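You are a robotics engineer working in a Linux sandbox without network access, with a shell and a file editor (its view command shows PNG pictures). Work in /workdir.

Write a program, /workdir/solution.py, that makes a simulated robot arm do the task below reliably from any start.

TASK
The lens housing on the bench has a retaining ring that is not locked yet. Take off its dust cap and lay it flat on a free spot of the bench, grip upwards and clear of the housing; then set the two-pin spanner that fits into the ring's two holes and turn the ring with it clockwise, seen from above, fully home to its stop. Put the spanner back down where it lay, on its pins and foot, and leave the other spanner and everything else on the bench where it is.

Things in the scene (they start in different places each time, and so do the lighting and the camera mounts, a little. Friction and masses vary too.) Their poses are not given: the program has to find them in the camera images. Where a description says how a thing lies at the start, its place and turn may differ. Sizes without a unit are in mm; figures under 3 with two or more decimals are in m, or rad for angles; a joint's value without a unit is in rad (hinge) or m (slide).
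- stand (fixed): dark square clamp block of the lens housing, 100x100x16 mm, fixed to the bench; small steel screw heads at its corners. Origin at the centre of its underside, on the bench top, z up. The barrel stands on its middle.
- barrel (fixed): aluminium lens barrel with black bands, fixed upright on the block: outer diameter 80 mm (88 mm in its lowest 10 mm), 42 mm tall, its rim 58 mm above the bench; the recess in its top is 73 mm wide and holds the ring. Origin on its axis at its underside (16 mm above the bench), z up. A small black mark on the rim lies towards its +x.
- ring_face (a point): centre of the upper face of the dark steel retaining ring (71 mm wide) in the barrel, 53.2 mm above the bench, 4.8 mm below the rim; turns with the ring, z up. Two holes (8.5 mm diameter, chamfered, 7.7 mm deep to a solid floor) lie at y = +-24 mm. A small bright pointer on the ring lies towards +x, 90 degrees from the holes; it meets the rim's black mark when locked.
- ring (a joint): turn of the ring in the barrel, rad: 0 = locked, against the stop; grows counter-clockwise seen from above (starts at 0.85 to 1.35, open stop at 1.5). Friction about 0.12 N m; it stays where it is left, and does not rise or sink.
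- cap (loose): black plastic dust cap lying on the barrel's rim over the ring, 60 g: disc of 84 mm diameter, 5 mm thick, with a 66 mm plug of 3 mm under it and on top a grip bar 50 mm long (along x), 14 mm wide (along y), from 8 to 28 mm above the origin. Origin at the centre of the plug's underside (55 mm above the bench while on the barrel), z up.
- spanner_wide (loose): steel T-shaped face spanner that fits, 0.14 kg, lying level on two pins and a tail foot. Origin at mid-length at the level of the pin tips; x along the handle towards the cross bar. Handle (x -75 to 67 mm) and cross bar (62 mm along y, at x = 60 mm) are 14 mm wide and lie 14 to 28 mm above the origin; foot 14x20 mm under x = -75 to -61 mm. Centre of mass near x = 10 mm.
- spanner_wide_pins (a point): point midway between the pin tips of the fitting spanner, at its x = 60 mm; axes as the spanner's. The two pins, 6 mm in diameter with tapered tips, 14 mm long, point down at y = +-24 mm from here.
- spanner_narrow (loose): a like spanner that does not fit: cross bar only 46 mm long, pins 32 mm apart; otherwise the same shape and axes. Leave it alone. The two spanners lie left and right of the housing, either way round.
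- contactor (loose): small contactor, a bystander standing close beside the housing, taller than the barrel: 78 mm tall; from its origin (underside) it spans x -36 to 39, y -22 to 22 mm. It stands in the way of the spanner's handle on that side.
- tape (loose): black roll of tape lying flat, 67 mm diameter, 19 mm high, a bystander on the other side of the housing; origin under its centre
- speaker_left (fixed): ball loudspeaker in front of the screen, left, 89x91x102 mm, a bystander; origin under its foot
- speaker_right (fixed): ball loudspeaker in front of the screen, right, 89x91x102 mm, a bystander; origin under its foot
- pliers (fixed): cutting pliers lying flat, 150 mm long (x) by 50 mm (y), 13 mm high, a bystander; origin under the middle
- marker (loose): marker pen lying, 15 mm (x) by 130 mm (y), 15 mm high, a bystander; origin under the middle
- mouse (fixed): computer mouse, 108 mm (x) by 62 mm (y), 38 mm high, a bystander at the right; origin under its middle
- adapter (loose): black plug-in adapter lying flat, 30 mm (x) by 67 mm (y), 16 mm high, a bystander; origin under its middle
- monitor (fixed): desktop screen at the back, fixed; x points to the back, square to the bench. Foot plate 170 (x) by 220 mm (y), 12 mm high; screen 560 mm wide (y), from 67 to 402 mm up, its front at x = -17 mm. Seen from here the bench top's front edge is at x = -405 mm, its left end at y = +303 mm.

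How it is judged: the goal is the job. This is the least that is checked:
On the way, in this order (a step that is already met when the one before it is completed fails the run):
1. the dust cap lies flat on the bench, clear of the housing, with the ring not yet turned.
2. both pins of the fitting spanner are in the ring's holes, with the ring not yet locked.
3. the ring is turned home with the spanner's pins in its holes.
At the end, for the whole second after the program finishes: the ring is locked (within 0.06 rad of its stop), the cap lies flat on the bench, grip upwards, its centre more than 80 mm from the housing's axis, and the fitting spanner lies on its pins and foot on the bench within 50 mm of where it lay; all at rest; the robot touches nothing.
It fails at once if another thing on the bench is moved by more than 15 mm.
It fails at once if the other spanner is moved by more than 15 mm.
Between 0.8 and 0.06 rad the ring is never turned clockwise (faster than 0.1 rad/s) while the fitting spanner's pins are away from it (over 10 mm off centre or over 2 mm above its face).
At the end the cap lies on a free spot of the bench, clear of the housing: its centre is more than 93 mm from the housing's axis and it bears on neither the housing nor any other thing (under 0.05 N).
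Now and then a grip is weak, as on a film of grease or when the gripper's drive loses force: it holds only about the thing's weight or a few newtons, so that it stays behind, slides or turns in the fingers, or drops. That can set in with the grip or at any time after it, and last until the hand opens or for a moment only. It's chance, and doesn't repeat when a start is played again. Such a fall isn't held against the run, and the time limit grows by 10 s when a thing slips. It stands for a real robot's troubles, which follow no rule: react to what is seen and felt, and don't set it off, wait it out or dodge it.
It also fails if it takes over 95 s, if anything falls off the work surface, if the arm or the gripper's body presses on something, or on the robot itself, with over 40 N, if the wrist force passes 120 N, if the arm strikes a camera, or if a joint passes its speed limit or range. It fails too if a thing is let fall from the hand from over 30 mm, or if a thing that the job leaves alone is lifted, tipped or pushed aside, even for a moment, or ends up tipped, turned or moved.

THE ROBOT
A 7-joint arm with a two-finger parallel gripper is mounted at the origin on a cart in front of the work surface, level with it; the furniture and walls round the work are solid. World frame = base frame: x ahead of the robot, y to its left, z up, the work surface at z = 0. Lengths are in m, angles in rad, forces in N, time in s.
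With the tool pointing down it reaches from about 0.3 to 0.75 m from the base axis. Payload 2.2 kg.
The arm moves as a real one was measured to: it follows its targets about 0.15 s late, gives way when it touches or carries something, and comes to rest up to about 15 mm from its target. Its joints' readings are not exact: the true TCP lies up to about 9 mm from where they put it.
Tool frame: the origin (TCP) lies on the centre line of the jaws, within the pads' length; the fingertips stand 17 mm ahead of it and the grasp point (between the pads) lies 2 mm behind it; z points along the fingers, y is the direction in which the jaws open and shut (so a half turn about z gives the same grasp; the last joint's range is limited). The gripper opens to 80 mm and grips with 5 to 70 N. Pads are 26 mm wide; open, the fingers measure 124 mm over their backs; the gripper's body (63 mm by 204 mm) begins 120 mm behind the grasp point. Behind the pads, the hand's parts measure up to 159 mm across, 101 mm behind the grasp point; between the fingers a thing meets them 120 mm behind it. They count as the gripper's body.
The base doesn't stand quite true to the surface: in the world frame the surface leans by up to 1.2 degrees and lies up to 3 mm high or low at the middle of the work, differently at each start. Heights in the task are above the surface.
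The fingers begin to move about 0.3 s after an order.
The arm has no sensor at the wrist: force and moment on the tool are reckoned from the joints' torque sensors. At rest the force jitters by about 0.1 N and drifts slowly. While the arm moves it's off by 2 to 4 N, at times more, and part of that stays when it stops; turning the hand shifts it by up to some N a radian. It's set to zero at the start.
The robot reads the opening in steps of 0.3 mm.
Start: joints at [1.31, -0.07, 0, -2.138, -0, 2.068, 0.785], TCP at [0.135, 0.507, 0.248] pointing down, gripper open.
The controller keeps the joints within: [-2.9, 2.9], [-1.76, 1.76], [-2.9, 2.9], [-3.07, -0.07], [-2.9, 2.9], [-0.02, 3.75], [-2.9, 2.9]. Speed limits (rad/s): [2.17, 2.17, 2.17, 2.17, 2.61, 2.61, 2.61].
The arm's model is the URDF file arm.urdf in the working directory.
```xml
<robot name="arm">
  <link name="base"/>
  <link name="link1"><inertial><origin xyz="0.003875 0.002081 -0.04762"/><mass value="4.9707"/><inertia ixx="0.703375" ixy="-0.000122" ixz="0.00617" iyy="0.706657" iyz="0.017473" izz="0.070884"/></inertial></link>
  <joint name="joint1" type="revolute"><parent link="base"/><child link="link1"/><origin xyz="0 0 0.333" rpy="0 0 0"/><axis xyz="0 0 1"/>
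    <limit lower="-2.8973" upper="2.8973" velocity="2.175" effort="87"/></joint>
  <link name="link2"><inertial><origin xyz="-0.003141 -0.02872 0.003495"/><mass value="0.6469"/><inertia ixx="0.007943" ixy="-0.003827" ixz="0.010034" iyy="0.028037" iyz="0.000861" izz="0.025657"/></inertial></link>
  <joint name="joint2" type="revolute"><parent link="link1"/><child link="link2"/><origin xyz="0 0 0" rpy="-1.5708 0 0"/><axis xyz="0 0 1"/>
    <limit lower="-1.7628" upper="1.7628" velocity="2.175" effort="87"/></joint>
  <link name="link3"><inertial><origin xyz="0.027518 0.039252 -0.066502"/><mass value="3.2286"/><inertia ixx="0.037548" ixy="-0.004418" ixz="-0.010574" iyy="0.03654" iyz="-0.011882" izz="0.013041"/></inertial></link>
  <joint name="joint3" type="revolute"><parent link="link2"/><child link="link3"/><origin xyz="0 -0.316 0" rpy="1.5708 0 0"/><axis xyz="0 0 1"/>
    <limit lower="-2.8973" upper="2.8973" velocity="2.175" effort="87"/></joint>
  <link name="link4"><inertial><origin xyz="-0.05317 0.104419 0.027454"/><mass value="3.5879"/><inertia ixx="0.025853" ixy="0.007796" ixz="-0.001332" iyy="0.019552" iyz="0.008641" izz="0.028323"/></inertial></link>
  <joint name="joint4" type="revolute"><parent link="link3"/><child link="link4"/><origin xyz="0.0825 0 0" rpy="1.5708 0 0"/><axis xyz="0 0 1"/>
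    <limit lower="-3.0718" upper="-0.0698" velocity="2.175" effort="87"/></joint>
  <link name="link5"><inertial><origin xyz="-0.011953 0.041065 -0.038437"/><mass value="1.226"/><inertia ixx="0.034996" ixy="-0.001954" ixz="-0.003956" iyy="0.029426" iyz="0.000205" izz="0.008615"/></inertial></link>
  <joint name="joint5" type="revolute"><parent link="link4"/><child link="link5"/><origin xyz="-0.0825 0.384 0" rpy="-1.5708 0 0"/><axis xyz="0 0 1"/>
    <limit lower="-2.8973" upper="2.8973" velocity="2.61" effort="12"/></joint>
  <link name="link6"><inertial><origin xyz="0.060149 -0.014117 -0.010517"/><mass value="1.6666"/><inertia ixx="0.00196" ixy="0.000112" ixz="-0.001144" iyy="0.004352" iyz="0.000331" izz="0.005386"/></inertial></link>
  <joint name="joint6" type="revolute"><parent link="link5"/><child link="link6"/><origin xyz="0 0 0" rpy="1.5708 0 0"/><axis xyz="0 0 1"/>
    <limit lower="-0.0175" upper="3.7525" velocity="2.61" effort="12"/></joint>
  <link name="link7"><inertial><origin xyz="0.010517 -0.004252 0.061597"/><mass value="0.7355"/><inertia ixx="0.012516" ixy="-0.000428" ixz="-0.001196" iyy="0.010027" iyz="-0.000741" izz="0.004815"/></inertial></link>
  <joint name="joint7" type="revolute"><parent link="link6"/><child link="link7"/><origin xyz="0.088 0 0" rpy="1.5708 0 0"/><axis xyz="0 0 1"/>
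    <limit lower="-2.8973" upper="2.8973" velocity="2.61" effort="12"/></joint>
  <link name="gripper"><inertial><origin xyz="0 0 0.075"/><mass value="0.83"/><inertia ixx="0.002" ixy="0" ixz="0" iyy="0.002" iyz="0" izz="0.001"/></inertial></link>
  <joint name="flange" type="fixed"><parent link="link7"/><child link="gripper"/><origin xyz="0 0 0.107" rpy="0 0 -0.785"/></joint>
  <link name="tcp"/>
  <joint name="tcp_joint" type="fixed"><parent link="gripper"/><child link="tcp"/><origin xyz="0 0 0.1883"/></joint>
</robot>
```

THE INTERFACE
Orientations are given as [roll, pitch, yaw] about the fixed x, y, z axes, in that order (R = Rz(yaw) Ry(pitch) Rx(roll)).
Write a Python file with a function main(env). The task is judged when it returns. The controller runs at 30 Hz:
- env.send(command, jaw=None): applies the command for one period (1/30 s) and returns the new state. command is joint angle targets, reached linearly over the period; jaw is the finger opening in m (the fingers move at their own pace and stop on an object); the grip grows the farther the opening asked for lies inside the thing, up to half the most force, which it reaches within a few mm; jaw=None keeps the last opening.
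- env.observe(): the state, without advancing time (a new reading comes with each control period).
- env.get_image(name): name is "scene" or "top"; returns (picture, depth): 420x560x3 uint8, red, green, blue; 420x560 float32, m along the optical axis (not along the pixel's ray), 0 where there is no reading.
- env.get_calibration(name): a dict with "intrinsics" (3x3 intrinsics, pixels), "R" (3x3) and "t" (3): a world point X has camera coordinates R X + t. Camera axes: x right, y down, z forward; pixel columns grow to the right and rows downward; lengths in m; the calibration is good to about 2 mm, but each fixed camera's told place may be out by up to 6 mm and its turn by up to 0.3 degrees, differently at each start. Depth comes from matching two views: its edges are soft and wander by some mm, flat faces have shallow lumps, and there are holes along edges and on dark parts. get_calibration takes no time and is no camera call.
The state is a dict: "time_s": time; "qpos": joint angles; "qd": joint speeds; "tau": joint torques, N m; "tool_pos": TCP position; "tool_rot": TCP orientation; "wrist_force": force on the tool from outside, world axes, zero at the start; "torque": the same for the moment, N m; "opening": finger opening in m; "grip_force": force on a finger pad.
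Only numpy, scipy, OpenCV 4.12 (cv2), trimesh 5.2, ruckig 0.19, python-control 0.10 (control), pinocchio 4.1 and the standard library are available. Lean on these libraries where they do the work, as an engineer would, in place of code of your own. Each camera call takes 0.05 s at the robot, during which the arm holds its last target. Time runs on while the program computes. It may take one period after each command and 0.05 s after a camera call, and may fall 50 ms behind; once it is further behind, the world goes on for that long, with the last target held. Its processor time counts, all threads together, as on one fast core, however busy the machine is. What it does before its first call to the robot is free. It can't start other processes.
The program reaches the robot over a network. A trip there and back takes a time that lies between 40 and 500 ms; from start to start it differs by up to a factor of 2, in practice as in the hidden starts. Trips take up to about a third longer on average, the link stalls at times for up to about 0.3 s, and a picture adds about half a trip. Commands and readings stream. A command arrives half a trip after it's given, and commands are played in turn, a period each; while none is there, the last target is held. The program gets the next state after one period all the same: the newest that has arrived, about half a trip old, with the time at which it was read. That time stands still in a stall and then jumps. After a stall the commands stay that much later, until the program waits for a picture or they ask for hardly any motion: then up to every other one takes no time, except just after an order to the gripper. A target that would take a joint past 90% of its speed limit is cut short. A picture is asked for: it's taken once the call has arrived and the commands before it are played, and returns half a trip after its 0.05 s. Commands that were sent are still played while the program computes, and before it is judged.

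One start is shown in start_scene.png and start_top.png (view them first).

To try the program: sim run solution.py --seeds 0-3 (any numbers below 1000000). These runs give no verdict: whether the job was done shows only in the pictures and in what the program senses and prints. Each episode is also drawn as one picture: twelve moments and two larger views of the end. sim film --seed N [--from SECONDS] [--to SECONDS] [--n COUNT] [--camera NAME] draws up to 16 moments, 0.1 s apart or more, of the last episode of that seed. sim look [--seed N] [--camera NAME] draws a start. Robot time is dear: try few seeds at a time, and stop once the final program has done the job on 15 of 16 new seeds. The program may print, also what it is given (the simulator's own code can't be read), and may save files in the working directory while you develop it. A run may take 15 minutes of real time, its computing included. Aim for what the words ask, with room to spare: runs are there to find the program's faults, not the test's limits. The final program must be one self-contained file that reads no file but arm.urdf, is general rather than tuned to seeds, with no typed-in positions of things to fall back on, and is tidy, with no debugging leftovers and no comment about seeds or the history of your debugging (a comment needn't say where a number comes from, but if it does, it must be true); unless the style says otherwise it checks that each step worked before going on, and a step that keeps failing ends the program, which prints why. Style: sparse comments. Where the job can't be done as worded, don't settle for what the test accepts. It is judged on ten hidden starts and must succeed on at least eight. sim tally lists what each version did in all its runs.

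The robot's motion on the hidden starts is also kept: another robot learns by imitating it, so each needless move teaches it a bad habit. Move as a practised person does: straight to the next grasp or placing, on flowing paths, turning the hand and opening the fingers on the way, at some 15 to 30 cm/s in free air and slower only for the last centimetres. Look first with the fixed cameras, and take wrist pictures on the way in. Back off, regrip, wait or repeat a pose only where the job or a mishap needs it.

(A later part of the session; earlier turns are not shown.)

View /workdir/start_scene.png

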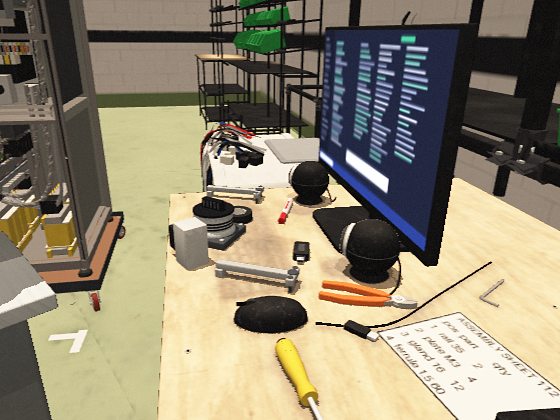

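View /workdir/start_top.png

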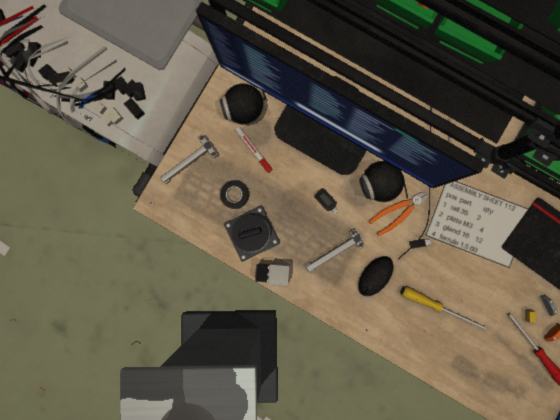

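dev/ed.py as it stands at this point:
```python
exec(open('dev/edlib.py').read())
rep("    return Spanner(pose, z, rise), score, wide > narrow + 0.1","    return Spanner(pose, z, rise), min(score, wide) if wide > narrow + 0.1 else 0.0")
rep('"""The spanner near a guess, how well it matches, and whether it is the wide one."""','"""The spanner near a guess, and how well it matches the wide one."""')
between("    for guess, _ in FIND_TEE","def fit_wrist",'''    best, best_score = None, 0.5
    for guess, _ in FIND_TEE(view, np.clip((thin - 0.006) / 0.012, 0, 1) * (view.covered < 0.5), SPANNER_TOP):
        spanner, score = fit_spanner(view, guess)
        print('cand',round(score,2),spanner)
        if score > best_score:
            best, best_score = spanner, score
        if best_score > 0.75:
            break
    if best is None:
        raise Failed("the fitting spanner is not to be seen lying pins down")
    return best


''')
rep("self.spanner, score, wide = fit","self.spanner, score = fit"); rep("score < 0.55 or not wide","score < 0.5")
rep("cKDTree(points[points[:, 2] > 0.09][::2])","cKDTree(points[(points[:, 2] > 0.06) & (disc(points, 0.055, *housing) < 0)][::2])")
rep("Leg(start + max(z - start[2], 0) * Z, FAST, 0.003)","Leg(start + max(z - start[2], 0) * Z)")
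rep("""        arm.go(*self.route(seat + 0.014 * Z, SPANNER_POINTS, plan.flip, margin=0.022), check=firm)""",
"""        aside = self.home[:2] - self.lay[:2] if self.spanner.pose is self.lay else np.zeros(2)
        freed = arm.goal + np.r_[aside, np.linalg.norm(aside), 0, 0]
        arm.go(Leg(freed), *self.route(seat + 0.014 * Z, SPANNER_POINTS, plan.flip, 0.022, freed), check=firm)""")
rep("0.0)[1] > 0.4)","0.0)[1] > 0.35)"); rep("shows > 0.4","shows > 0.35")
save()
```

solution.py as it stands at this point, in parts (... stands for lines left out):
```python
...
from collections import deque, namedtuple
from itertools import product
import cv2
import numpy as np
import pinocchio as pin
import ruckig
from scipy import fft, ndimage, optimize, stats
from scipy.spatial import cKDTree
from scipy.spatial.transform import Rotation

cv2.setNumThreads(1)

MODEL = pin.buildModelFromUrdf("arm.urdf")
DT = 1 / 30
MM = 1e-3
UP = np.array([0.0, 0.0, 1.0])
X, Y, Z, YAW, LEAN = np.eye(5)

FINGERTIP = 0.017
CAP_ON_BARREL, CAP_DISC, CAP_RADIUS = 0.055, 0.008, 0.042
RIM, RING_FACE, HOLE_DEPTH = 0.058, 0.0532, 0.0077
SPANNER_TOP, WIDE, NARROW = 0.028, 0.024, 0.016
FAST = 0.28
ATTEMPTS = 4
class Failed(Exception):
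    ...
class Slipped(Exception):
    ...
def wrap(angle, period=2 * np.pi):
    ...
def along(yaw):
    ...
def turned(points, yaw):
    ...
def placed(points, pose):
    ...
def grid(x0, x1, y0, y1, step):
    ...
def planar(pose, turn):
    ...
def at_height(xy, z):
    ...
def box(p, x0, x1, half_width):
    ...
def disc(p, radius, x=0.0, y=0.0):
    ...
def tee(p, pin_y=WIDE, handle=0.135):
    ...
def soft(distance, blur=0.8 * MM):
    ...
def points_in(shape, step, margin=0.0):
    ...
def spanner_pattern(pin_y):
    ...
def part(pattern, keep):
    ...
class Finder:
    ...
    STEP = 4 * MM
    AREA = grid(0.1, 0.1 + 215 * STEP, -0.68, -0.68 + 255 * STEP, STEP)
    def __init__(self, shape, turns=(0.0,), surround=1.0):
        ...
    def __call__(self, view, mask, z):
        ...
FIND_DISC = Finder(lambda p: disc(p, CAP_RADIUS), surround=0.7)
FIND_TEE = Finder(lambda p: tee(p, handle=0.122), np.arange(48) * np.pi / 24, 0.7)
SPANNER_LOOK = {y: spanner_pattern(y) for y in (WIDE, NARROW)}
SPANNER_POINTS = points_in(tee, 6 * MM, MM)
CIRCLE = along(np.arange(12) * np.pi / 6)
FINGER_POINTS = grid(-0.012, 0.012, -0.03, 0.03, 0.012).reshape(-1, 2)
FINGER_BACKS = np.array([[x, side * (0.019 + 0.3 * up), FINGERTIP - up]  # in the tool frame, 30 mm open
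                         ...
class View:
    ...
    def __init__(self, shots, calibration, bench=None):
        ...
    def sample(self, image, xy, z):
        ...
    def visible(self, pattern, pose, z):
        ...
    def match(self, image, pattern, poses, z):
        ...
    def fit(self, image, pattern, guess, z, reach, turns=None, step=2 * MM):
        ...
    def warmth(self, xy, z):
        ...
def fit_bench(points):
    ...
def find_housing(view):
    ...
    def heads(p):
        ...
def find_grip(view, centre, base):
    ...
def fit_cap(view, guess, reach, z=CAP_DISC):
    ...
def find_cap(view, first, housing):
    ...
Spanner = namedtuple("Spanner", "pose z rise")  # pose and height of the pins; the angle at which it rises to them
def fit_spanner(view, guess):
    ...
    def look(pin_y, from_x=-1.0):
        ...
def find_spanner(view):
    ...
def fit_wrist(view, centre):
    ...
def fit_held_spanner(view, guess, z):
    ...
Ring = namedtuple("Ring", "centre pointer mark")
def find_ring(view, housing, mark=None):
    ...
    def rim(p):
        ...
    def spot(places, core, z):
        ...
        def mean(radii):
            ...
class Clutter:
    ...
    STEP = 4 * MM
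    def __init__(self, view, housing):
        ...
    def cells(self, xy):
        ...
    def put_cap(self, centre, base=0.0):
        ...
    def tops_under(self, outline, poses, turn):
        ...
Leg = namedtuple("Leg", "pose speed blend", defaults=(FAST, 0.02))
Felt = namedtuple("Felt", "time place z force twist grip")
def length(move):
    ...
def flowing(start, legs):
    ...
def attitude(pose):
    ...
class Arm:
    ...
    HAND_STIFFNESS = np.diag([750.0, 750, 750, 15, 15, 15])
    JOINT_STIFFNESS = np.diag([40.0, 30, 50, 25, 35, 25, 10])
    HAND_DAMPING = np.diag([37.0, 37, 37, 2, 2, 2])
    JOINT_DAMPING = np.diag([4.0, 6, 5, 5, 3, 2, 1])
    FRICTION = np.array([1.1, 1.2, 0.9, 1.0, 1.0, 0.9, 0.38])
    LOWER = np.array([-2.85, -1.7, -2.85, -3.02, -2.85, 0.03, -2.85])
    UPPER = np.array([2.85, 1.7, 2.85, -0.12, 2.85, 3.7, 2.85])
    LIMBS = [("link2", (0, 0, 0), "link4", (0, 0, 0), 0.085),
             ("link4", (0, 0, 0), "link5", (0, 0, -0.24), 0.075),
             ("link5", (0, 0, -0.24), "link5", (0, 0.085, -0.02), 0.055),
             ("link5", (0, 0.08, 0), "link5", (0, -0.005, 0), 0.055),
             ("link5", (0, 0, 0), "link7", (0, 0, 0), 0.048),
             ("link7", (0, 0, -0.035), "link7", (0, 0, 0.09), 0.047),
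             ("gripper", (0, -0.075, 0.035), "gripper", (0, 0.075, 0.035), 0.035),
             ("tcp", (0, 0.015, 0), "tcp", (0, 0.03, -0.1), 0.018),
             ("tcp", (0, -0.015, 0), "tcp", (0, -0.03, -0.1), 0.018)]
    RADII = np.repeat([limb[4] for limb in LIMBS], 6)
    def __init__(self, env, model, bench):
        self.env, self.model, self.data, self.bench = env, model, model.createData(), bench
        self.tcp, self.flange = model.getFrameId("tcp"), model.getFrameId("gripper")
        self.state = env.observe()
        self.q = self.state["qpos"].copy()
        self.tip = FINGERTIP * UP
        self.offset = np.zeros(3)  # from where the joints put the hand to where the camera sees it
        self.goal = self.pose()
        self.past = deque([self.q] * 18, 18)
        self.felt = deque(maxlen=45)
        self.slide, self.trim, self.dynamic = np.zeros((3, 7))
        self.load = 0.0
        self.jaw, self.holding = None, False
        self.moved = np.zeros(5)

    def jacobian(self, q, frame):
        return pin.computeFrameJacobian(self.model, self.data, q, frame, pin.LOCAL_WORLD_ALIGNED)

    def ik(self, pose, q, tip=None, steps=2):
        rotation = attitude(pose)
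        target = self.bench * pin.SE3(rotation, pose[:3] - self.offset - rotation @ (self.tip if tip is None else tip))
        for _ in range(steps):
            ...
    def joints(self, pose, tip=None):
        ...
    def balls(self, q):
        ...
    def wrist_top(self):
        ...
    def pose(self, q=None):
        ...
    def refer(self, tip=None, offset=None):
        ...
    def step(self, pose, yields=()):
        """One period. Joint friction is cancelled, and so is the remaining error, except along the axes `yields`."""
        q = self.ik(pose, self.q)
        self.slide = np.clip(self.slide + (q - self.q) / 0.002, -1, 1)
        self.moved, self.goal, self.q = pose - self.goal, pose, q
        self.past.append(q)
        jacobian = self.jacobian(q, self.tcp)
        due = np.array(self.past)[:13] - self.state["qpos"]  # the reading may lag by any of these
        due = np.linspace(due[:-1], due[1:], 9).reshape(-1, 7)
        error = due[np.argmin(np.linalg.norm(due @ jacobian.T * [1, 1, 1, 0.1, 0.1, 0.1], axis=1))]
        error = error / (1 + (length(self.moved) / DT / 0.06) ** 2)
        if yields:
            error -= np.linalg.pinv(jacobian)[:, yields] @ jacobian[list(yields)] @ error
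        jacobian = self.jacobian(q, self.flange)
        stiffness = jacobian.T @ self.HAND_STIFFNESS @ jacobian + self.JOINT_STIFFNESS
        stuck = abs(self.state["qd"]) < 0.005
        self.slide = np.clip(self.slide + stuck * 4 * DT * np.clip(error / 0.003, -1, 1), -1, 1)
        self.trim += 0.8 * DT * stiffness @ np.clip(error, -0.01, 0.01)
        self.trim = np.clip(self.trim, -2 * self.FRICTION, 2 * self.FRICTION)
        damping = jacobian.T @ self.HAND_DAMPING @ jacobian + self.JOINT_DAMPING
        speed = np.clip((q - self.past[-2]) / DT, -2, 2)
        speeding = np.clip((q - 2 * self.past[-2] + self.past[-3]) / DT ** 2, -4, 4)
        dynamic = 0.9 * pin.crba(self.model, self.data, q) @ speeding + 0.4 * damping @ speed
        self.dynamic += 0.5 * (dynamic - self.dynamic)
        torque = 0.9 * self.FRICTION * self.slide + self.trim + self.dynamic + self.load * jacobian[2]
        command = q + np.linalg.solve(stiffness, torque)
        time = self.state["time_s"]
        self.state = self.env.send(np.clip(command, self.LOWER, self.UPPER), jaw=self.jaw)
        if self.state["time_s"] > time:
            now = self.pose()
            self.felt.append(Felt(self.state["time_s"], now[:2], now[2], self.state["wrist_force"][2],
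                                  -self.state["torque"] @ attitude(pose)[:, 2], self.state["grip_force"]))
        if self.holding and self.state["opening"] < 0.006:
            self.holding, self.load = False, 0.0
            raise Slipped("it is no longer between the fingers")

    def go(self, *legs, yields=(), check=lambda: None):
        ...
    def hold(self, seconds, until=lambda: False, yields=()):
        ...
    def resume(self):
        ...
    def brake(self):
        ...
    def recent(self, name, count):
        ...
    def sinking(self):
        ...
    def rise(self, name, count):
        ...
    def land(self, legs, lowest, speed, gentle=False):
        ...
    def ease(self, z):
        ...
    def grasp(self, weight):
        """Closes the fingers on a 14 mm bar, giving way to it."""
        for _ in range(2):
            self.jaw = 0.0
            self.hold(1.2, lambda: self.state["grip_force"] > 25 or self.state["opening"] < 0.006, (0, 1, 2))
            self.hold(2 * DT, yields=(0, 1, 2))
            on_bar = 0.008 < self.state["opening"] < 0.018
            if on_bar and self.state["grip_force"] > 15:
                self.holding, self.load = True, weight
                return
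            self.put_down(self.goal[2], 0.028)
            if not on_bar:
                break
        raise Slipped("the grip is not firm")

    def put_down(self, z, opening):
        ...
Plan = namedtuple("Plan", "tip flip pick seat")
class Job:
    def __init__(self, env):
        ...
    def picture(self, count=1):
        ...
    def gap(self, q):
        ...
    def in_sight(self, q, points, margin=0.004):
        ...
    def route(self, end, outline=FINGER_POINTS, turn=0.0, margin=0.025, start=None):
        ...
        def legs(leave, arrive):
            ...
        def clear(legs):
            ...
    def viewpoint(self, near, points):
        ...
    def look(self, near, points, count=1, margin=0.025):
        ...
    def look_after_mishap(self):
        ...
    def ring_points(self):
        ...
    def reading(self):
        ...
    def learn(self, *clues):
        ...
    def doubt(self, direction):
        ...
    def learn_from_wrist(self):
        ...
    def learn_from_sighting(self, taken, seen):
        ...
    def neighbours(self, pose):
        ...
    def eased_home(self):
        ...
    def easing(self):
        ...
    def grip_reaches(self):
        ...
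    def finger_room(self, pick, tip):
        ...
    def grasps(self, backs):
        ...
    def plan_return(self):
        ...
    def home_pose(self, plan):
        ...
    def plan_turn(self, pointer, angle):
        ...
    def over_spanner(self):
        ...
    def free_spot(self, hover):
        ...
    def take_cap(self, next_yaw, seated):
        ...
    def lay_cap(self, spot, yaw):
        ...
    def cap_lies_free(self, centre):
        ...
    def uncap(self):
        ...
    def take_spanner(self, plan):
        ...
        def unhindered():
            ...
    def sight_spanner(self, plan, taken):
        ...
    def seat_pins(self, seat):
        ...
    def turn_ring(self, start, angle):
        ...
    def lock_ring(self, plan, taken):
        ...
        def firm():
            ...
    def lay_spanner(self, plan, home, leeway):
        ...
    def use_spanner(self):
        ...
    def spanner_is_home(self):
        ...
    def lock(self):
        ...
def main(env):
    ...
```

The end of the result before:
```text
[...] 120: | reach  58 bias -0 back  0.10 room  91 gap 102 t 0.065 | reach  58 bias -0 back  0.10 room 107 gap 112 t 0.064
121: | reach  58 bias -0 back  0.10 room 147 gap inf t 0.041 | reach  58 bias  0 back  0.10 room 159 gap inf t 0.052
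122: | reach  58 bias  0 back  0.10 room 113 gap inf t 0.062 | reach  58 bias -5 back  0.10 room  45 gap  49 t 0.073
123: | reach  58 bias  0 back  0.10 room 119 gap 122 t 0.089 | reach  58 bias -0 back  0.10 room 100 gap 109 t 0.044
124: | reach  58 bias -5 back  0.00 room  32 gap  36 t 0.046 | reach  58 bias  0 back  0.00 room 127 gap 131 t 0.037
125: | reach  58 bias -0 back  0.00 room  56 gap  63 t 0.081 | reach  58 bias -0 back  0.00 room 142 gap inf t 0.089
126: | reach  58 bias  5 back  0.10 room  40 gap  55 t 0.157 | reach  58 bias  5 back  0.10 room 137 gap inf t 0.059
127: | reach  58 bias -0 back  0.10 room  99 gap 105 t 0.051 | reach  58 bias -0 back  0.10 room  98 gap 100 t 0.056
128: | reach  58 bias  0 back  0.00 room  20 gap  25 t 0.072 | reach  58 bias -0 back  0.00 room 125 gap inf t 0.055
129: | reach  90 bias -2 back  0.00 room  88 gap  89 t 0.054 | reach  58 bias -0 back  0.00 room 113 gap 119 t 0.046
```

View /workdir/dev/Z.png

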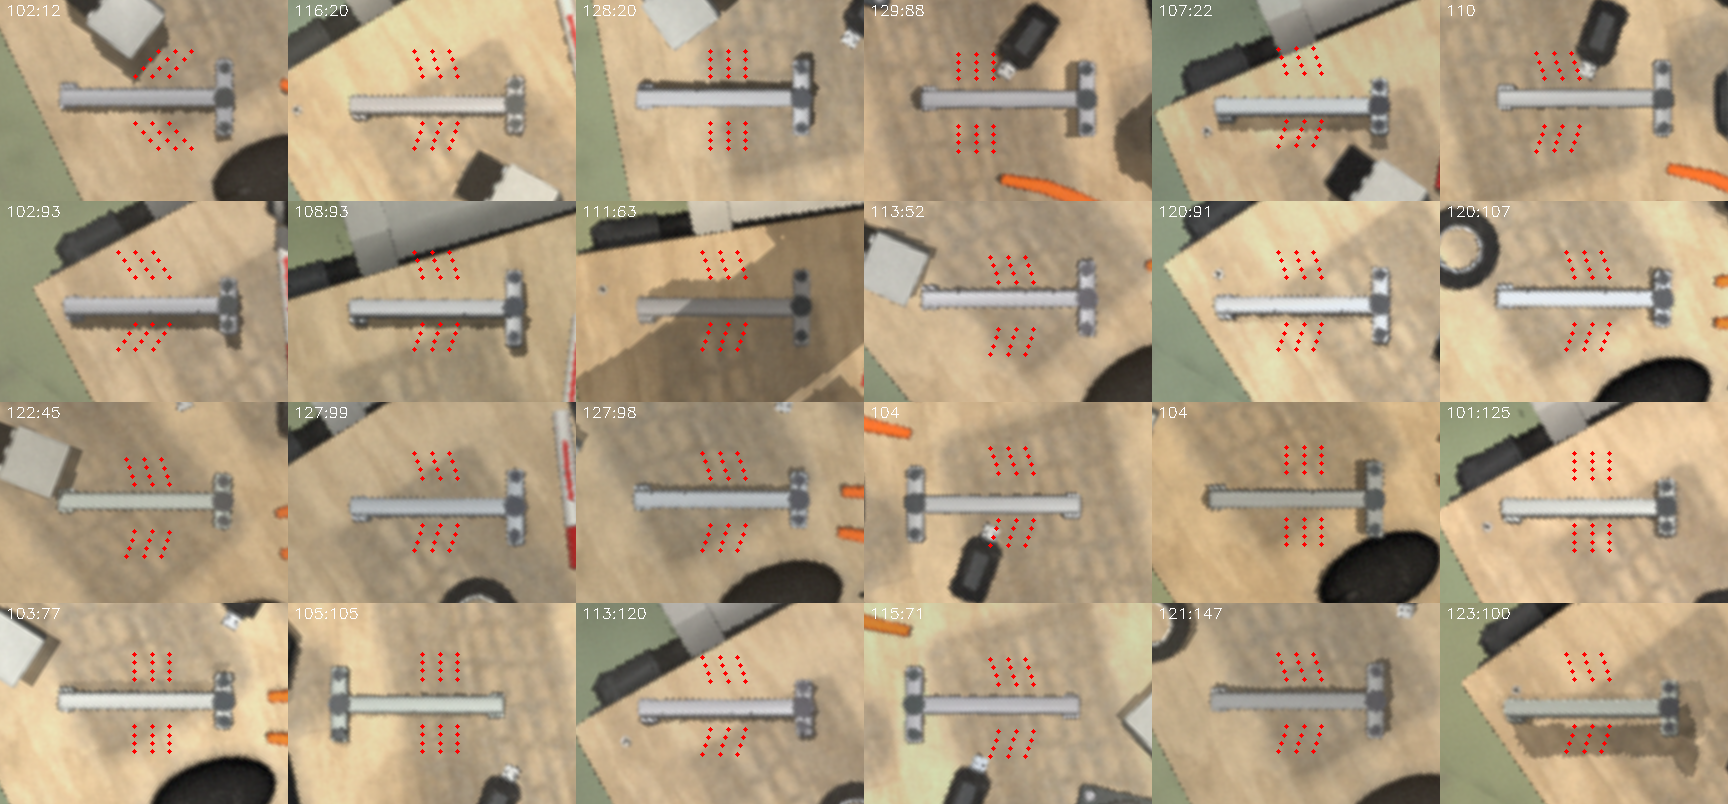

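```bash
cd /workdir && sim run solution.py --seeds 102,129; sim look --seed 102 --camera top; sim film --seed 102 --from 0 --to 0.1 --n 1 --camera top; python3 -c "
import cv2,glob,os
for f in sorted(glob.glob('pics/*'),key=os.path.getmtime)[-4:]: print(f,cv2.imread(f).shape)"
```

```text
seed 102: ran (29.71 s, 0.72 s of it while the program computed)
  peaks (forces smoothed over 0.04 s; joint_speed as a share of its limit): {'wrist_N': 14.26, 'joint_speed': 0.57}
  printed:
    the cap lies on the bench
    the ring is locked and the spanner is back
seed 129: ran (30.2 s, 0.89 s of it while the program computed)
  peaks (forces smoothed over 0.04 s; joint_speed as a share of its limit): {'wrist_N': 10.8, 'joint_speed': 0.63}
  printed:
    the cap lies on the bench
    the ring is locked and the spanner is back
seed 102 drawn, picture: /workdir/pics/film_77_102.png
seed 129 drawn, picture: /workdir/pics/film_77_129.png
2 run
picture: /workdir/pics/look_3.png
picture: /workdir/pics/part_5_102.png
pics/film_77_102.png (1125, 1200, 3)
pics/film_77_129.png (1125, 1200, 3)
pics/look_3.png (420, 560, 3)
pics/part_5_102.png (450, 1200, 3)
```

```bash
cd /workdir && cat > dev/end.py <<'E'
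import sys,subprocess,glob,os,numpy as np,cv2
R=[]
for n in sys.argv[1:]:
    f=max(glob.glob('pics/film_*_%s.png'%n),key=os.path.getmtime); b=cv2.imread(f)[675:,:600]
    p=subprocess.run(['sim','film','--seed',n,'--from','0','--to','0.1','--n','1','--camera','top'],capture_output=True,text=True).stdout.split()[-1]
    a=cv2.imread(p)[:,:600]
    c=np.s_[90:345,120:450]; d=np.clip(128+2*(b.astype(int)-a),0,255).astype('u1')
    im=cv2.resize(np.hstack([b[c],d[c]]),None,fx=1.45,fy=1.45,interpolation=cv2.INTER_CUBIC); cv2.putText(im,n,(5,25),0,.9,(0,255,255),2); R.append(im)
R+=[R[0]*0]*(len(R)%2)
cv2.imwrite('dev/T.png',np.vstack([np.hstack(R[k:k+2]) for k in range(0,len(R),2)]))
E
python3 dev/end.py 102 129
```

View /workdir/dev/T.png

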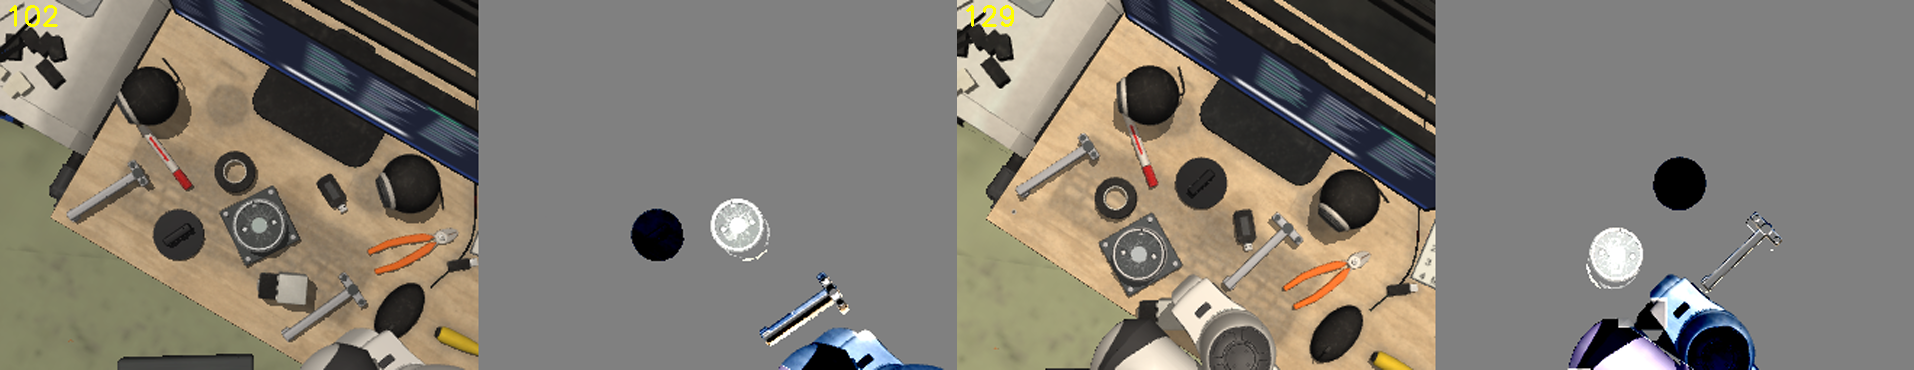

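```bash
cd /workdir && python3 - <<'E'
import re,ast,collections
s=open('solution.py').read(); w=collections.Counter(re.findall(r'\w+',s))
for n in ast.walk(ast.parse(s)):
    names=[n.name] if isinstance(n,(ast.FunctionDef,ast.ClassDef,ast.alias)) else [n.id] if isinstance(n,ast.Name) and isinstance(n.ctx,ast.Store) else [n.attr] if isinstance(n,ast.Attribute) and isinstance(n.ctx,ast.Store) else []
    for x in names:
        if w[x]<2: print('once',x)
for f in ast.walk(ast.parse(s)):
    if isinstance(f,ast.FunctionDef):
        st={n.id for n in ast.walk(f) if isinstance(n,ast.Name) and isinstance(n.ctx,ast.Store)}|{a.arg for a in f.args.args}; ld={n.id for n in ast.walk(f) if isinstance(n,ast.Name) and isinstance(n.ctx,ast.Load)}
        if st-ld-{'_'}: print(f.name,st-ld)
E
awk 'length>120' solution.py; grep -n "#" solution.py; sed -n '755,815p' solution.py
```

```text
once main
once numpy
once pinocchio
once __call__
once X
once Y
once target_position
once max_velocity
once max_acceleration
once max_jerk
67:# ---------------------------------------------------------------- shapes (signed distances, positive inside)
133:FINGER_BACKS = np.array([[x, side * (0.019 + 0.3 * up), FINGERTIP - up]  # in the tool frame, 30 mm open
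137:# ---------------------------------------------------------------- seeing
146:        self.detail = np.tanh(3 * (log - cv2.GaussianBlur(log, (0, 0), 2.5)))  # hardly changed by shadows
264:Spanner = namedtuple("Spanner", "pose z rise")  # pose and height of the pins; the angle at which it rises to them
417:# ---------------------------------------------------------------- moving
480:        self.offset = np.zeros(3)  # from where the joints put the hand to where the camera sees it
543:        due = np.array(self.past)[:13] - self.state["qpos"]  # the reading may lag by any of these
643:# ---------------------------------------------------------------- the job
667:    # ---- where the arm may be
730:    # ---- where the hand truly is
759:    # ---- planning
798:        pins = spanner.pose[:2] + np.clip(across @ self.easing(), -0.005, 0.005) * across  # the jaws push it clear
872:    # ---- the cap
942:    # ---- the spanner
        clues = (y1, y1 @ seen[1], 0.002), (x1 - x0, x1 @ seen[1] - x0 @ taken[1], 0.003)
        if all(abs(a @ self.arm.offset[:2] - b) < 2.6 * np.hypot(s, self.doubt(a)) for a, b, s in clues):
            self.learn(*clues)

    # ---- planning

    def neighbours(self, pose):
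        """Points, in the frame of a spanner lying at `pose`, where the bench around it is not bare."""
        p = grid(-0.16, 0.032, -0.056, 0.056, 2 * MM).reshape(-1, 2)
        foreign = abs(self.first.warmth(placed(p, pose), 0.014) - self.clutter.wood) > 0.25
        own = turned(placed(p, pose) - self.lay[:2], -self.lay[2])
        return p[foreign & (tee(own) < -0.007)]

    def eased_home(self):
        """Where the spanner lay, moved off a close neighbour or the bench's edge by a few millimetres."""
        near = self.neighbours(self.lay)
        shifts = grid(-0.008, 0.008, -0.008, 0.008, 2 * MM).reshape(-1, 2)
        shift = min(shifts, key=lambda s: np.maximum(tee(near - s) + 0.014, 0).sum() + 4 * np.linalg.norm(s))
        return np.r_[placed(shift, self.lay), self.lay[2]]

    def easing(self):
        """The way off its close neighbours, while the spanner is still where it lay."""
        return (self.home - self.lay)[:2] * (self.spanner.pose is self.lay)

    def grip_reaches(self):
        """How far from the pins the handle may be taken, clear of the rim; each with a cost that grows
        away from the centre of mass and with what lies under the fingers."""
        if self.spanner.z or self.spanner.rise:
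            return [(0.066, 0.0)]
        least = 0.056 + min(self.doubt(along(self.spanner.pose[2])), 0.006)
        near = self.neighbours(self.spanner.pose)
        return [(r, 1.5 * (box(near, -r - 0.016, -r + 0.016, 0.023) > 0).sum() + 90 * (r - least))
                for r in least + np.arange(0, 0.041, 0.008)]

    def finger_room(self, pick, tip):
        """Distance from the fingers, which thicken upwards, to the high things beside them."""
        backs = pick[:3] + (FINGER_BACKS - tip) @ attitude(pick).T
        return self.clutter.to_high[self.clutter.cells(backs[:, :2])].min()

    def grasps(self, backs):
        """Ways to hold the spanner, the hand leaning back towards its tail by one of the given angles."""
        spanner, reaches = self.spanner, self.grip_reaches()
        across = along(spanner.pose[2] + np.pi / 2)
        pins = spanner.pose[:2] + np.clip(across @ self.easing(), -0.005, 0.005) * across  # the jaws push it clear
        for flip, back in product((0, np.pi), backs):
            ahead = np.cos(flip)
            pick = np.r_[pins, spanner.z, wrap(spanner.pose[2] + flip - 0.5) + 0.5, -(back + spanner.rise) * ahead]
            tips = []
            for reach, cost in reaches:
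                to_pins = np.array([reach * ahead, 0, -0.014 + 0.013 * min(back, 0)])
                tip = FINGERTIP * UP + attitude(-back * ahead * LEAN).T @ to_pins
                tips.append((cost + 600 * max(0.015 - self.finger_room(pick, tip), 0), tip))
            cost, tip = min(tips, key=lambda t: t[0])
            qs = [self.arm.joints(p, tip) for p in (pick, pick + 0.1 * Z)]
            if all(q is not None for q in qs):
                cost += 400 * max(0.025 - min(map(self.gap, qs)), 0)
                yield cost + abs(pick[3] - self.arm.goal[3]) + 3 * abs(back), Plan(tip, flip, pick, None)

    def plan_return(self):
        plans = [(cost, plan) for cost, plan in self.grasps((0.0, 0.15, 0.3, -0.28, -0.6 * self.spanner.rise))
                 if self.arm.joints(self.home_pose(plan), plan.tip) is not None]
```

```bash
cd /workdir && sed -i 's/^X, Y, Z, YAW, LEAN = np.eye(5)$/Z, YAW, LEAN = np.eye(5)[2:]/' solution.py && sim run solution.py --seeds 200-203 && python3 dev/end.py 200 201 202 203
```

View /workdir/dev/T.png

```text
seed 200: ran (29.77 s, 0.49 s of it while the program computed)
  peaks (forces smoothed over 0.04 s; joint_speed as a share of its limit): {'wrist_N': 11.44, 'joint_speed': 0.54}
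  printed:
    the cap lies on the bench
    the ring is locked and the spanner is back
seed 201: ran (27.78 s, 0.48 s of it while the program computed)
  peaks (forces smoothed over 0.04 s; joint_speed as a share of its limit): {'wrist_N': 12.6, 'joint_speed': 0.48}
  printed:
    the cap lies on the bench
    the ring is locked and the spanner is back
seed 202: stopped at 1.11 s: the program stopped with an error, or used up its computing time (1.11 s, 0.42 s of it while the program computed)
  peaks (forces smoothed over 0.04 s; joint_speed as a share of its limit): {'wrist_N': 0.03, 'joint_speed': 0.0}
  printed:
    /workdir/solution.py:601: RuntimeWarning: Mean of empty slice.
      return values[-2:].mean() - np.median(values)
    numpy/_core/_methods.py:144: RuntimeWarning: invalid value encountered in scalar divide
      ret = ret.dtype.type(ret / rcount)
    numpy/_core/fromnumeric.py:3860: RuntimeWarning: Mean of empty slice.
      return _methods._mean(a, axis=axis, dtype=dtype,
    Traceback (most recent call last):
      File "/workdir/solution.py", line 1098, in main
        job.uncap()
        ~~~~~~~~~^^
      File "/workdir/solution.py", line 925, in uncap
        taken = self.take_cap(hover[3], seated=attempt == 0)
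      File "/workdir/solution.py", line 885, in take_cap
        contact = arm.land(self.route(grip, margin=0.035), top - 0.025, 0.03)
      File "/workdir/solution.py", line 612, in land
        stopped = self.sinking() < 0.6 * speed or gentle and self.pose()[2] < above[2] - 0.003
                  ~~~~~~~~~~~~^^
      File "/workdir/solution.py", line 597, in sinking
        return np.ptp(self.recent("z", 3)) / max(np.ptp(self.recent("time", 3)), DT)
               ~~~~~~^^^^^^^^^^^^^^^^^^^^^
    ValueError: zero-size array to reduction operation maximum which has no identity
seed 203: ran (33.49 s, 0.19 s of it while the program computed)
  peaks (forces smoothed over 0.04 s; joint_speed as a share of its limit): {'wrist_N': 16.91, 'joint_speed': 0.55}
  printed:
    the cap lies on the bench
    the ring is locked and the spanner is back
seed 200 drawn, picture: /workdir/pics/film_81_200.png
seed 201 drawn, picture: /workdir/pics/film_81_201.png
seed 202 drawn, picture: /workdir/pics/film_81_202.png
seed 203 drawn, picture: /workdir/pics/film_81_203.png
4 run
```

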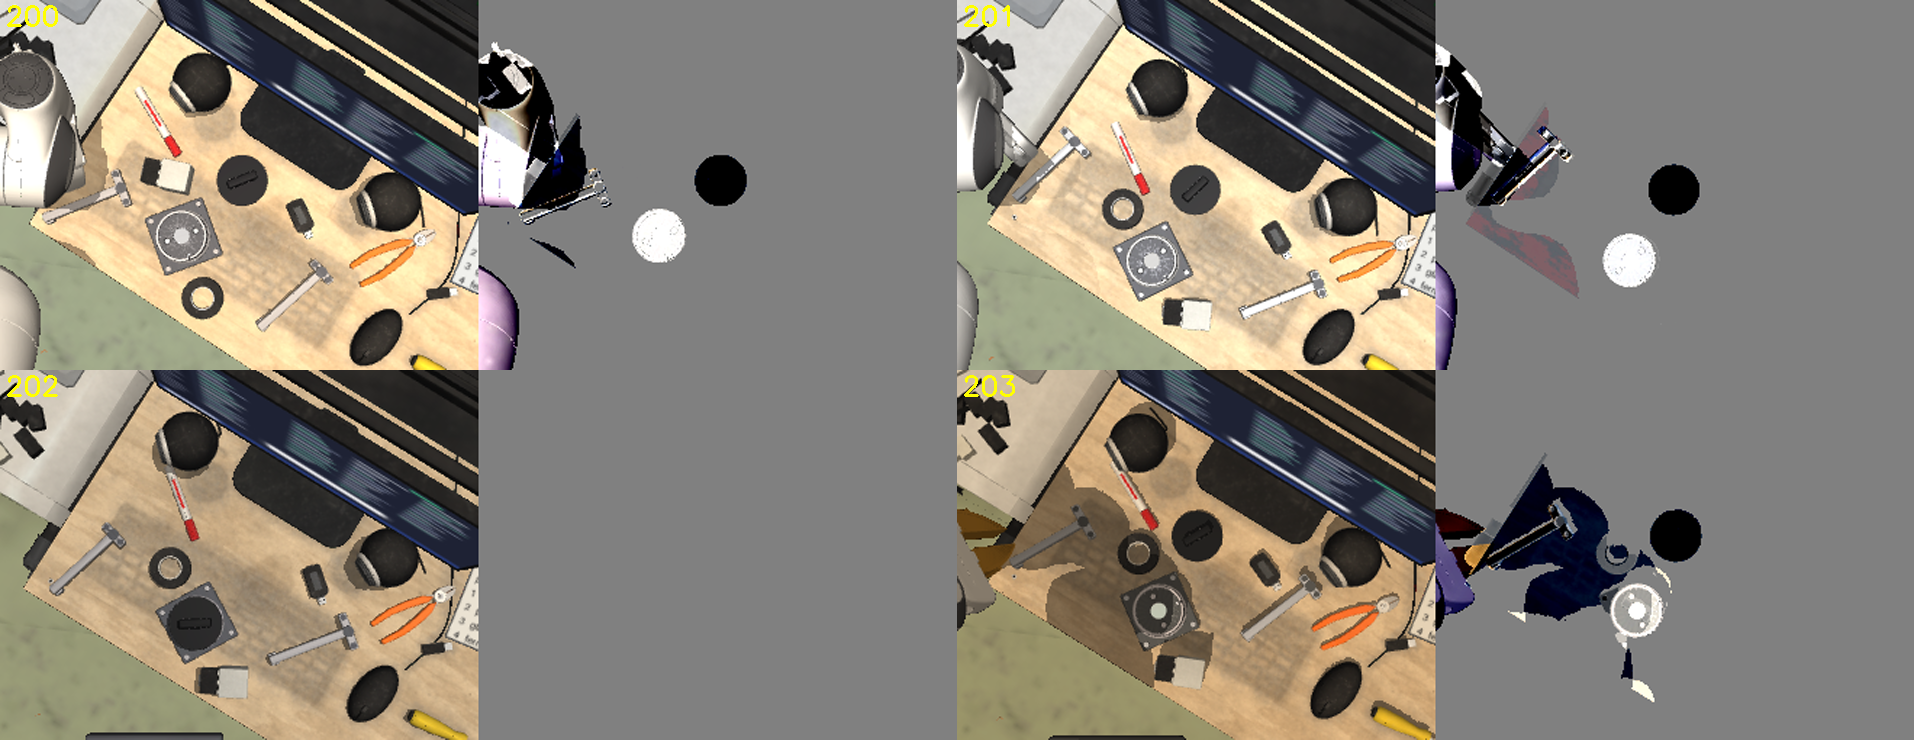

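```bash
cd /workdir && python3 - <<'E'
exec(open('dev/edlib.py').read())
rep('''        self.moved = np.zeros(5)

''','''        self.moved = np.zeros(5)
        self.feel()

    def feel(self):
        state, now = self.state, self.pose()
        self.felt.append(Felt(state["time_s"], now[:2], now[2], state["wrist_force"][2],
                              -state["torque"] @ attitude(self.goal)[:, 2], state["grip_force"]))

''')
between('''            now = self.pose()
            self.felt.append(''','''        if self.holding and self.state["opening"]''','''            self.feel()
''')
rep('''            self.hold(1.2, lambda: self.state["grip_force"] > 25 or self.state["opening"] < 0.006, (0, 1, 2))
            self.hold(2 * DT, yields=(0, 1, 2))
''','''            self.hold(2.0, lambda: self.state["opening"] < 0.018, (0, 1, 2))
            self.hold(0.5, lambda: self.state["grip_force"] > 25 or self.state["opening"] < 0.006, (0, 1, 2))
            self.hold(2 * DT, yields=(0, 1, 2))
''')
save()
E
sed -n '472,497p;560,580p' solution.py; grep -n "recent(\|rise(" solution.py; sim run solution.py --seeds 202,204-206 && python3 dev/end.py 202 204 205 206
```

View /workdir/dev/T.png

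```text
    RADII = np.repeat([limb[4] for limb in LIMBS], 6)

    def __init__(self, env, model, bench):
        self.env, self.model, self.data, self.bench = env, model, model.createData(), bench
        self.tcp, self.flange = model.getFrameId("tcp"), model.getFrameId("gripper")
        self.state = env.observe()
        self.q = self.state["qpos"].copy()
        self.tip = FINGERTIP * UP
        self.offset = np.zeros(3)  # from where the joints put the hand to where the camera sees it
        self.goal = self.pose()
        self.past = deque([self.q] * 18, 18)
        self.felt = deque(maxlen=45)
        self.slide, self.trim, self.dynamic = np.zeros((3, 7))
        self.load = 0.0
        self.jaw, self.holding = None, False
        self.moved = np.zeros(5)
        self.feel()

    def feel(self):
        state, now = self.state, self.pose()
        self.felt.append(Felt(state["time_s"], now[:2], now[2], state["wrist_force"][2],
                              -state["torque"] @ attitude(self.goal)[:, 2], state["grip_force"]))

    def jacobian(self, q, frame):
        return pin.computeFrameJacobian(self.model, self.data, q, frame, pin.LOCAL_WORLD_ALIGNED)

        self.trim = np.clip(self.trim, -2 * self.FRICTION, 2 * self.FRICTION)
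        damping = jacobian.T @ self.HAND_DAMPING @ jacobian + self.JOINT_DAMPING
        speed = np.clip((q - self.past[-2]) / DT, -2, 2)
        speeding = np.clip((q - 2 * self.past[-2] + self.past[-3]) / DT ** 2, -4, 4)
        dynamic = 0.9 * pin.crba(self.model, self.data, q) @ speeding + 0.4 * damping @ speed
        self.dynamic += 0.5 * (dynamic - self.dynamic)
        torque = 0.9 * self.FRICTION * self.slide + self.trim + self.dynamic + self.load * jacobian[2]
        command = q + np.linalg.solve(stiffness, torque)
        time = self.state["time_s"]
        self.state = self.env.send(np.clip(command, self.LOWER, self.UPPER), jaw=self.jaw)
        if self.state["time_s"] > time:
            self.feel()
        if self.holding and self.state["opening"] < 0.006:
            self.holding, self.load = False, 0.0
            raise Slipped("it is no longer between the fingers")

    def go(self, *legs, yields=(), check=lambda: None):
        for pose in flowing(self.goal, legs):
            self.step(pose, yields)
            check()

597:    def recent(self, name, count):
601:        return np.ptp(self.recent("z", 3)) / max(np.ptp(self.recent("time", 3)), DT)
603:    def rise(self, name, count):
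604:        values = self.recent(name, count)
615:            push = self.rise("force", 45 if gentle else 24)
964:            if arm.recent("grip", 2).min() > 1.5:
989:        idle = np.median(arm.recent("force", 45))
997:            if -np.diff(arm.recent("z", 9)).sum() > 0.8 * MM:
1002:            goal[2] -= 0.003 * DT * (2.2 + idle - arm.recent("force", 3).mean())
1017:            yaw, twist = arm.pose()[3], arm.rise("twist", 45)
1018:            prised = arm.rise("grip", 45)
1029:            if arm.recent("grip", 6).max() < 10:
seed 202: ran (28.01 s, 0.57 s of it while the program computed)
  peaks (forces smoothed over 0.04 s; joint_speed as a share of its limit): {'wrist_N': 13.88, 'joint_speed': 0.59}
  printed:
    the cap lies on the bench
    the ring is locked and the spanner is back
seed 204: ran (30.54 s, 0.53 s of it while the program computed)
  peaks (forces smoothed over 0.04 s; joint_speed as a share of its limit): {'wrist_N': 18.33, 'joint_speed': 0.53}
  printed:
    the cap lies on the bench
    the ring is locked and the spanner is back
seed 205: ran (33.2 s, 0.41 s of it while the program computed)
  peaks (forces smoothed over 0.04 s; joint_speed as a share of its limit): {'wrist_N': 14.97, 'joint_speed': 0.52}
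  printed:
    the cap lies on the bench
    the ring is locked and the spanner is back
seed 206: ran (32.07 s, 0.9 s of it while the program computed)
  peaks (forces smoothed over 0.04 s; joint_speed as a share of its limit): {'wrist_N': 14.09, 'joint_speed': 0.62}
  printed:
    the cap lies on the bench
    the ring is locked and the spanner is back
seed 202 drawn, picture: /workdir/pics/film_85_202.png
seed 204 drawn, picture: /workdir/pics/film_85_204.png
seed 205 drawn, picture: /workdir/pics/film_85_205.png
seed 206 drawn, picture: /workdir/pics/film_85_206.png
4 run
```

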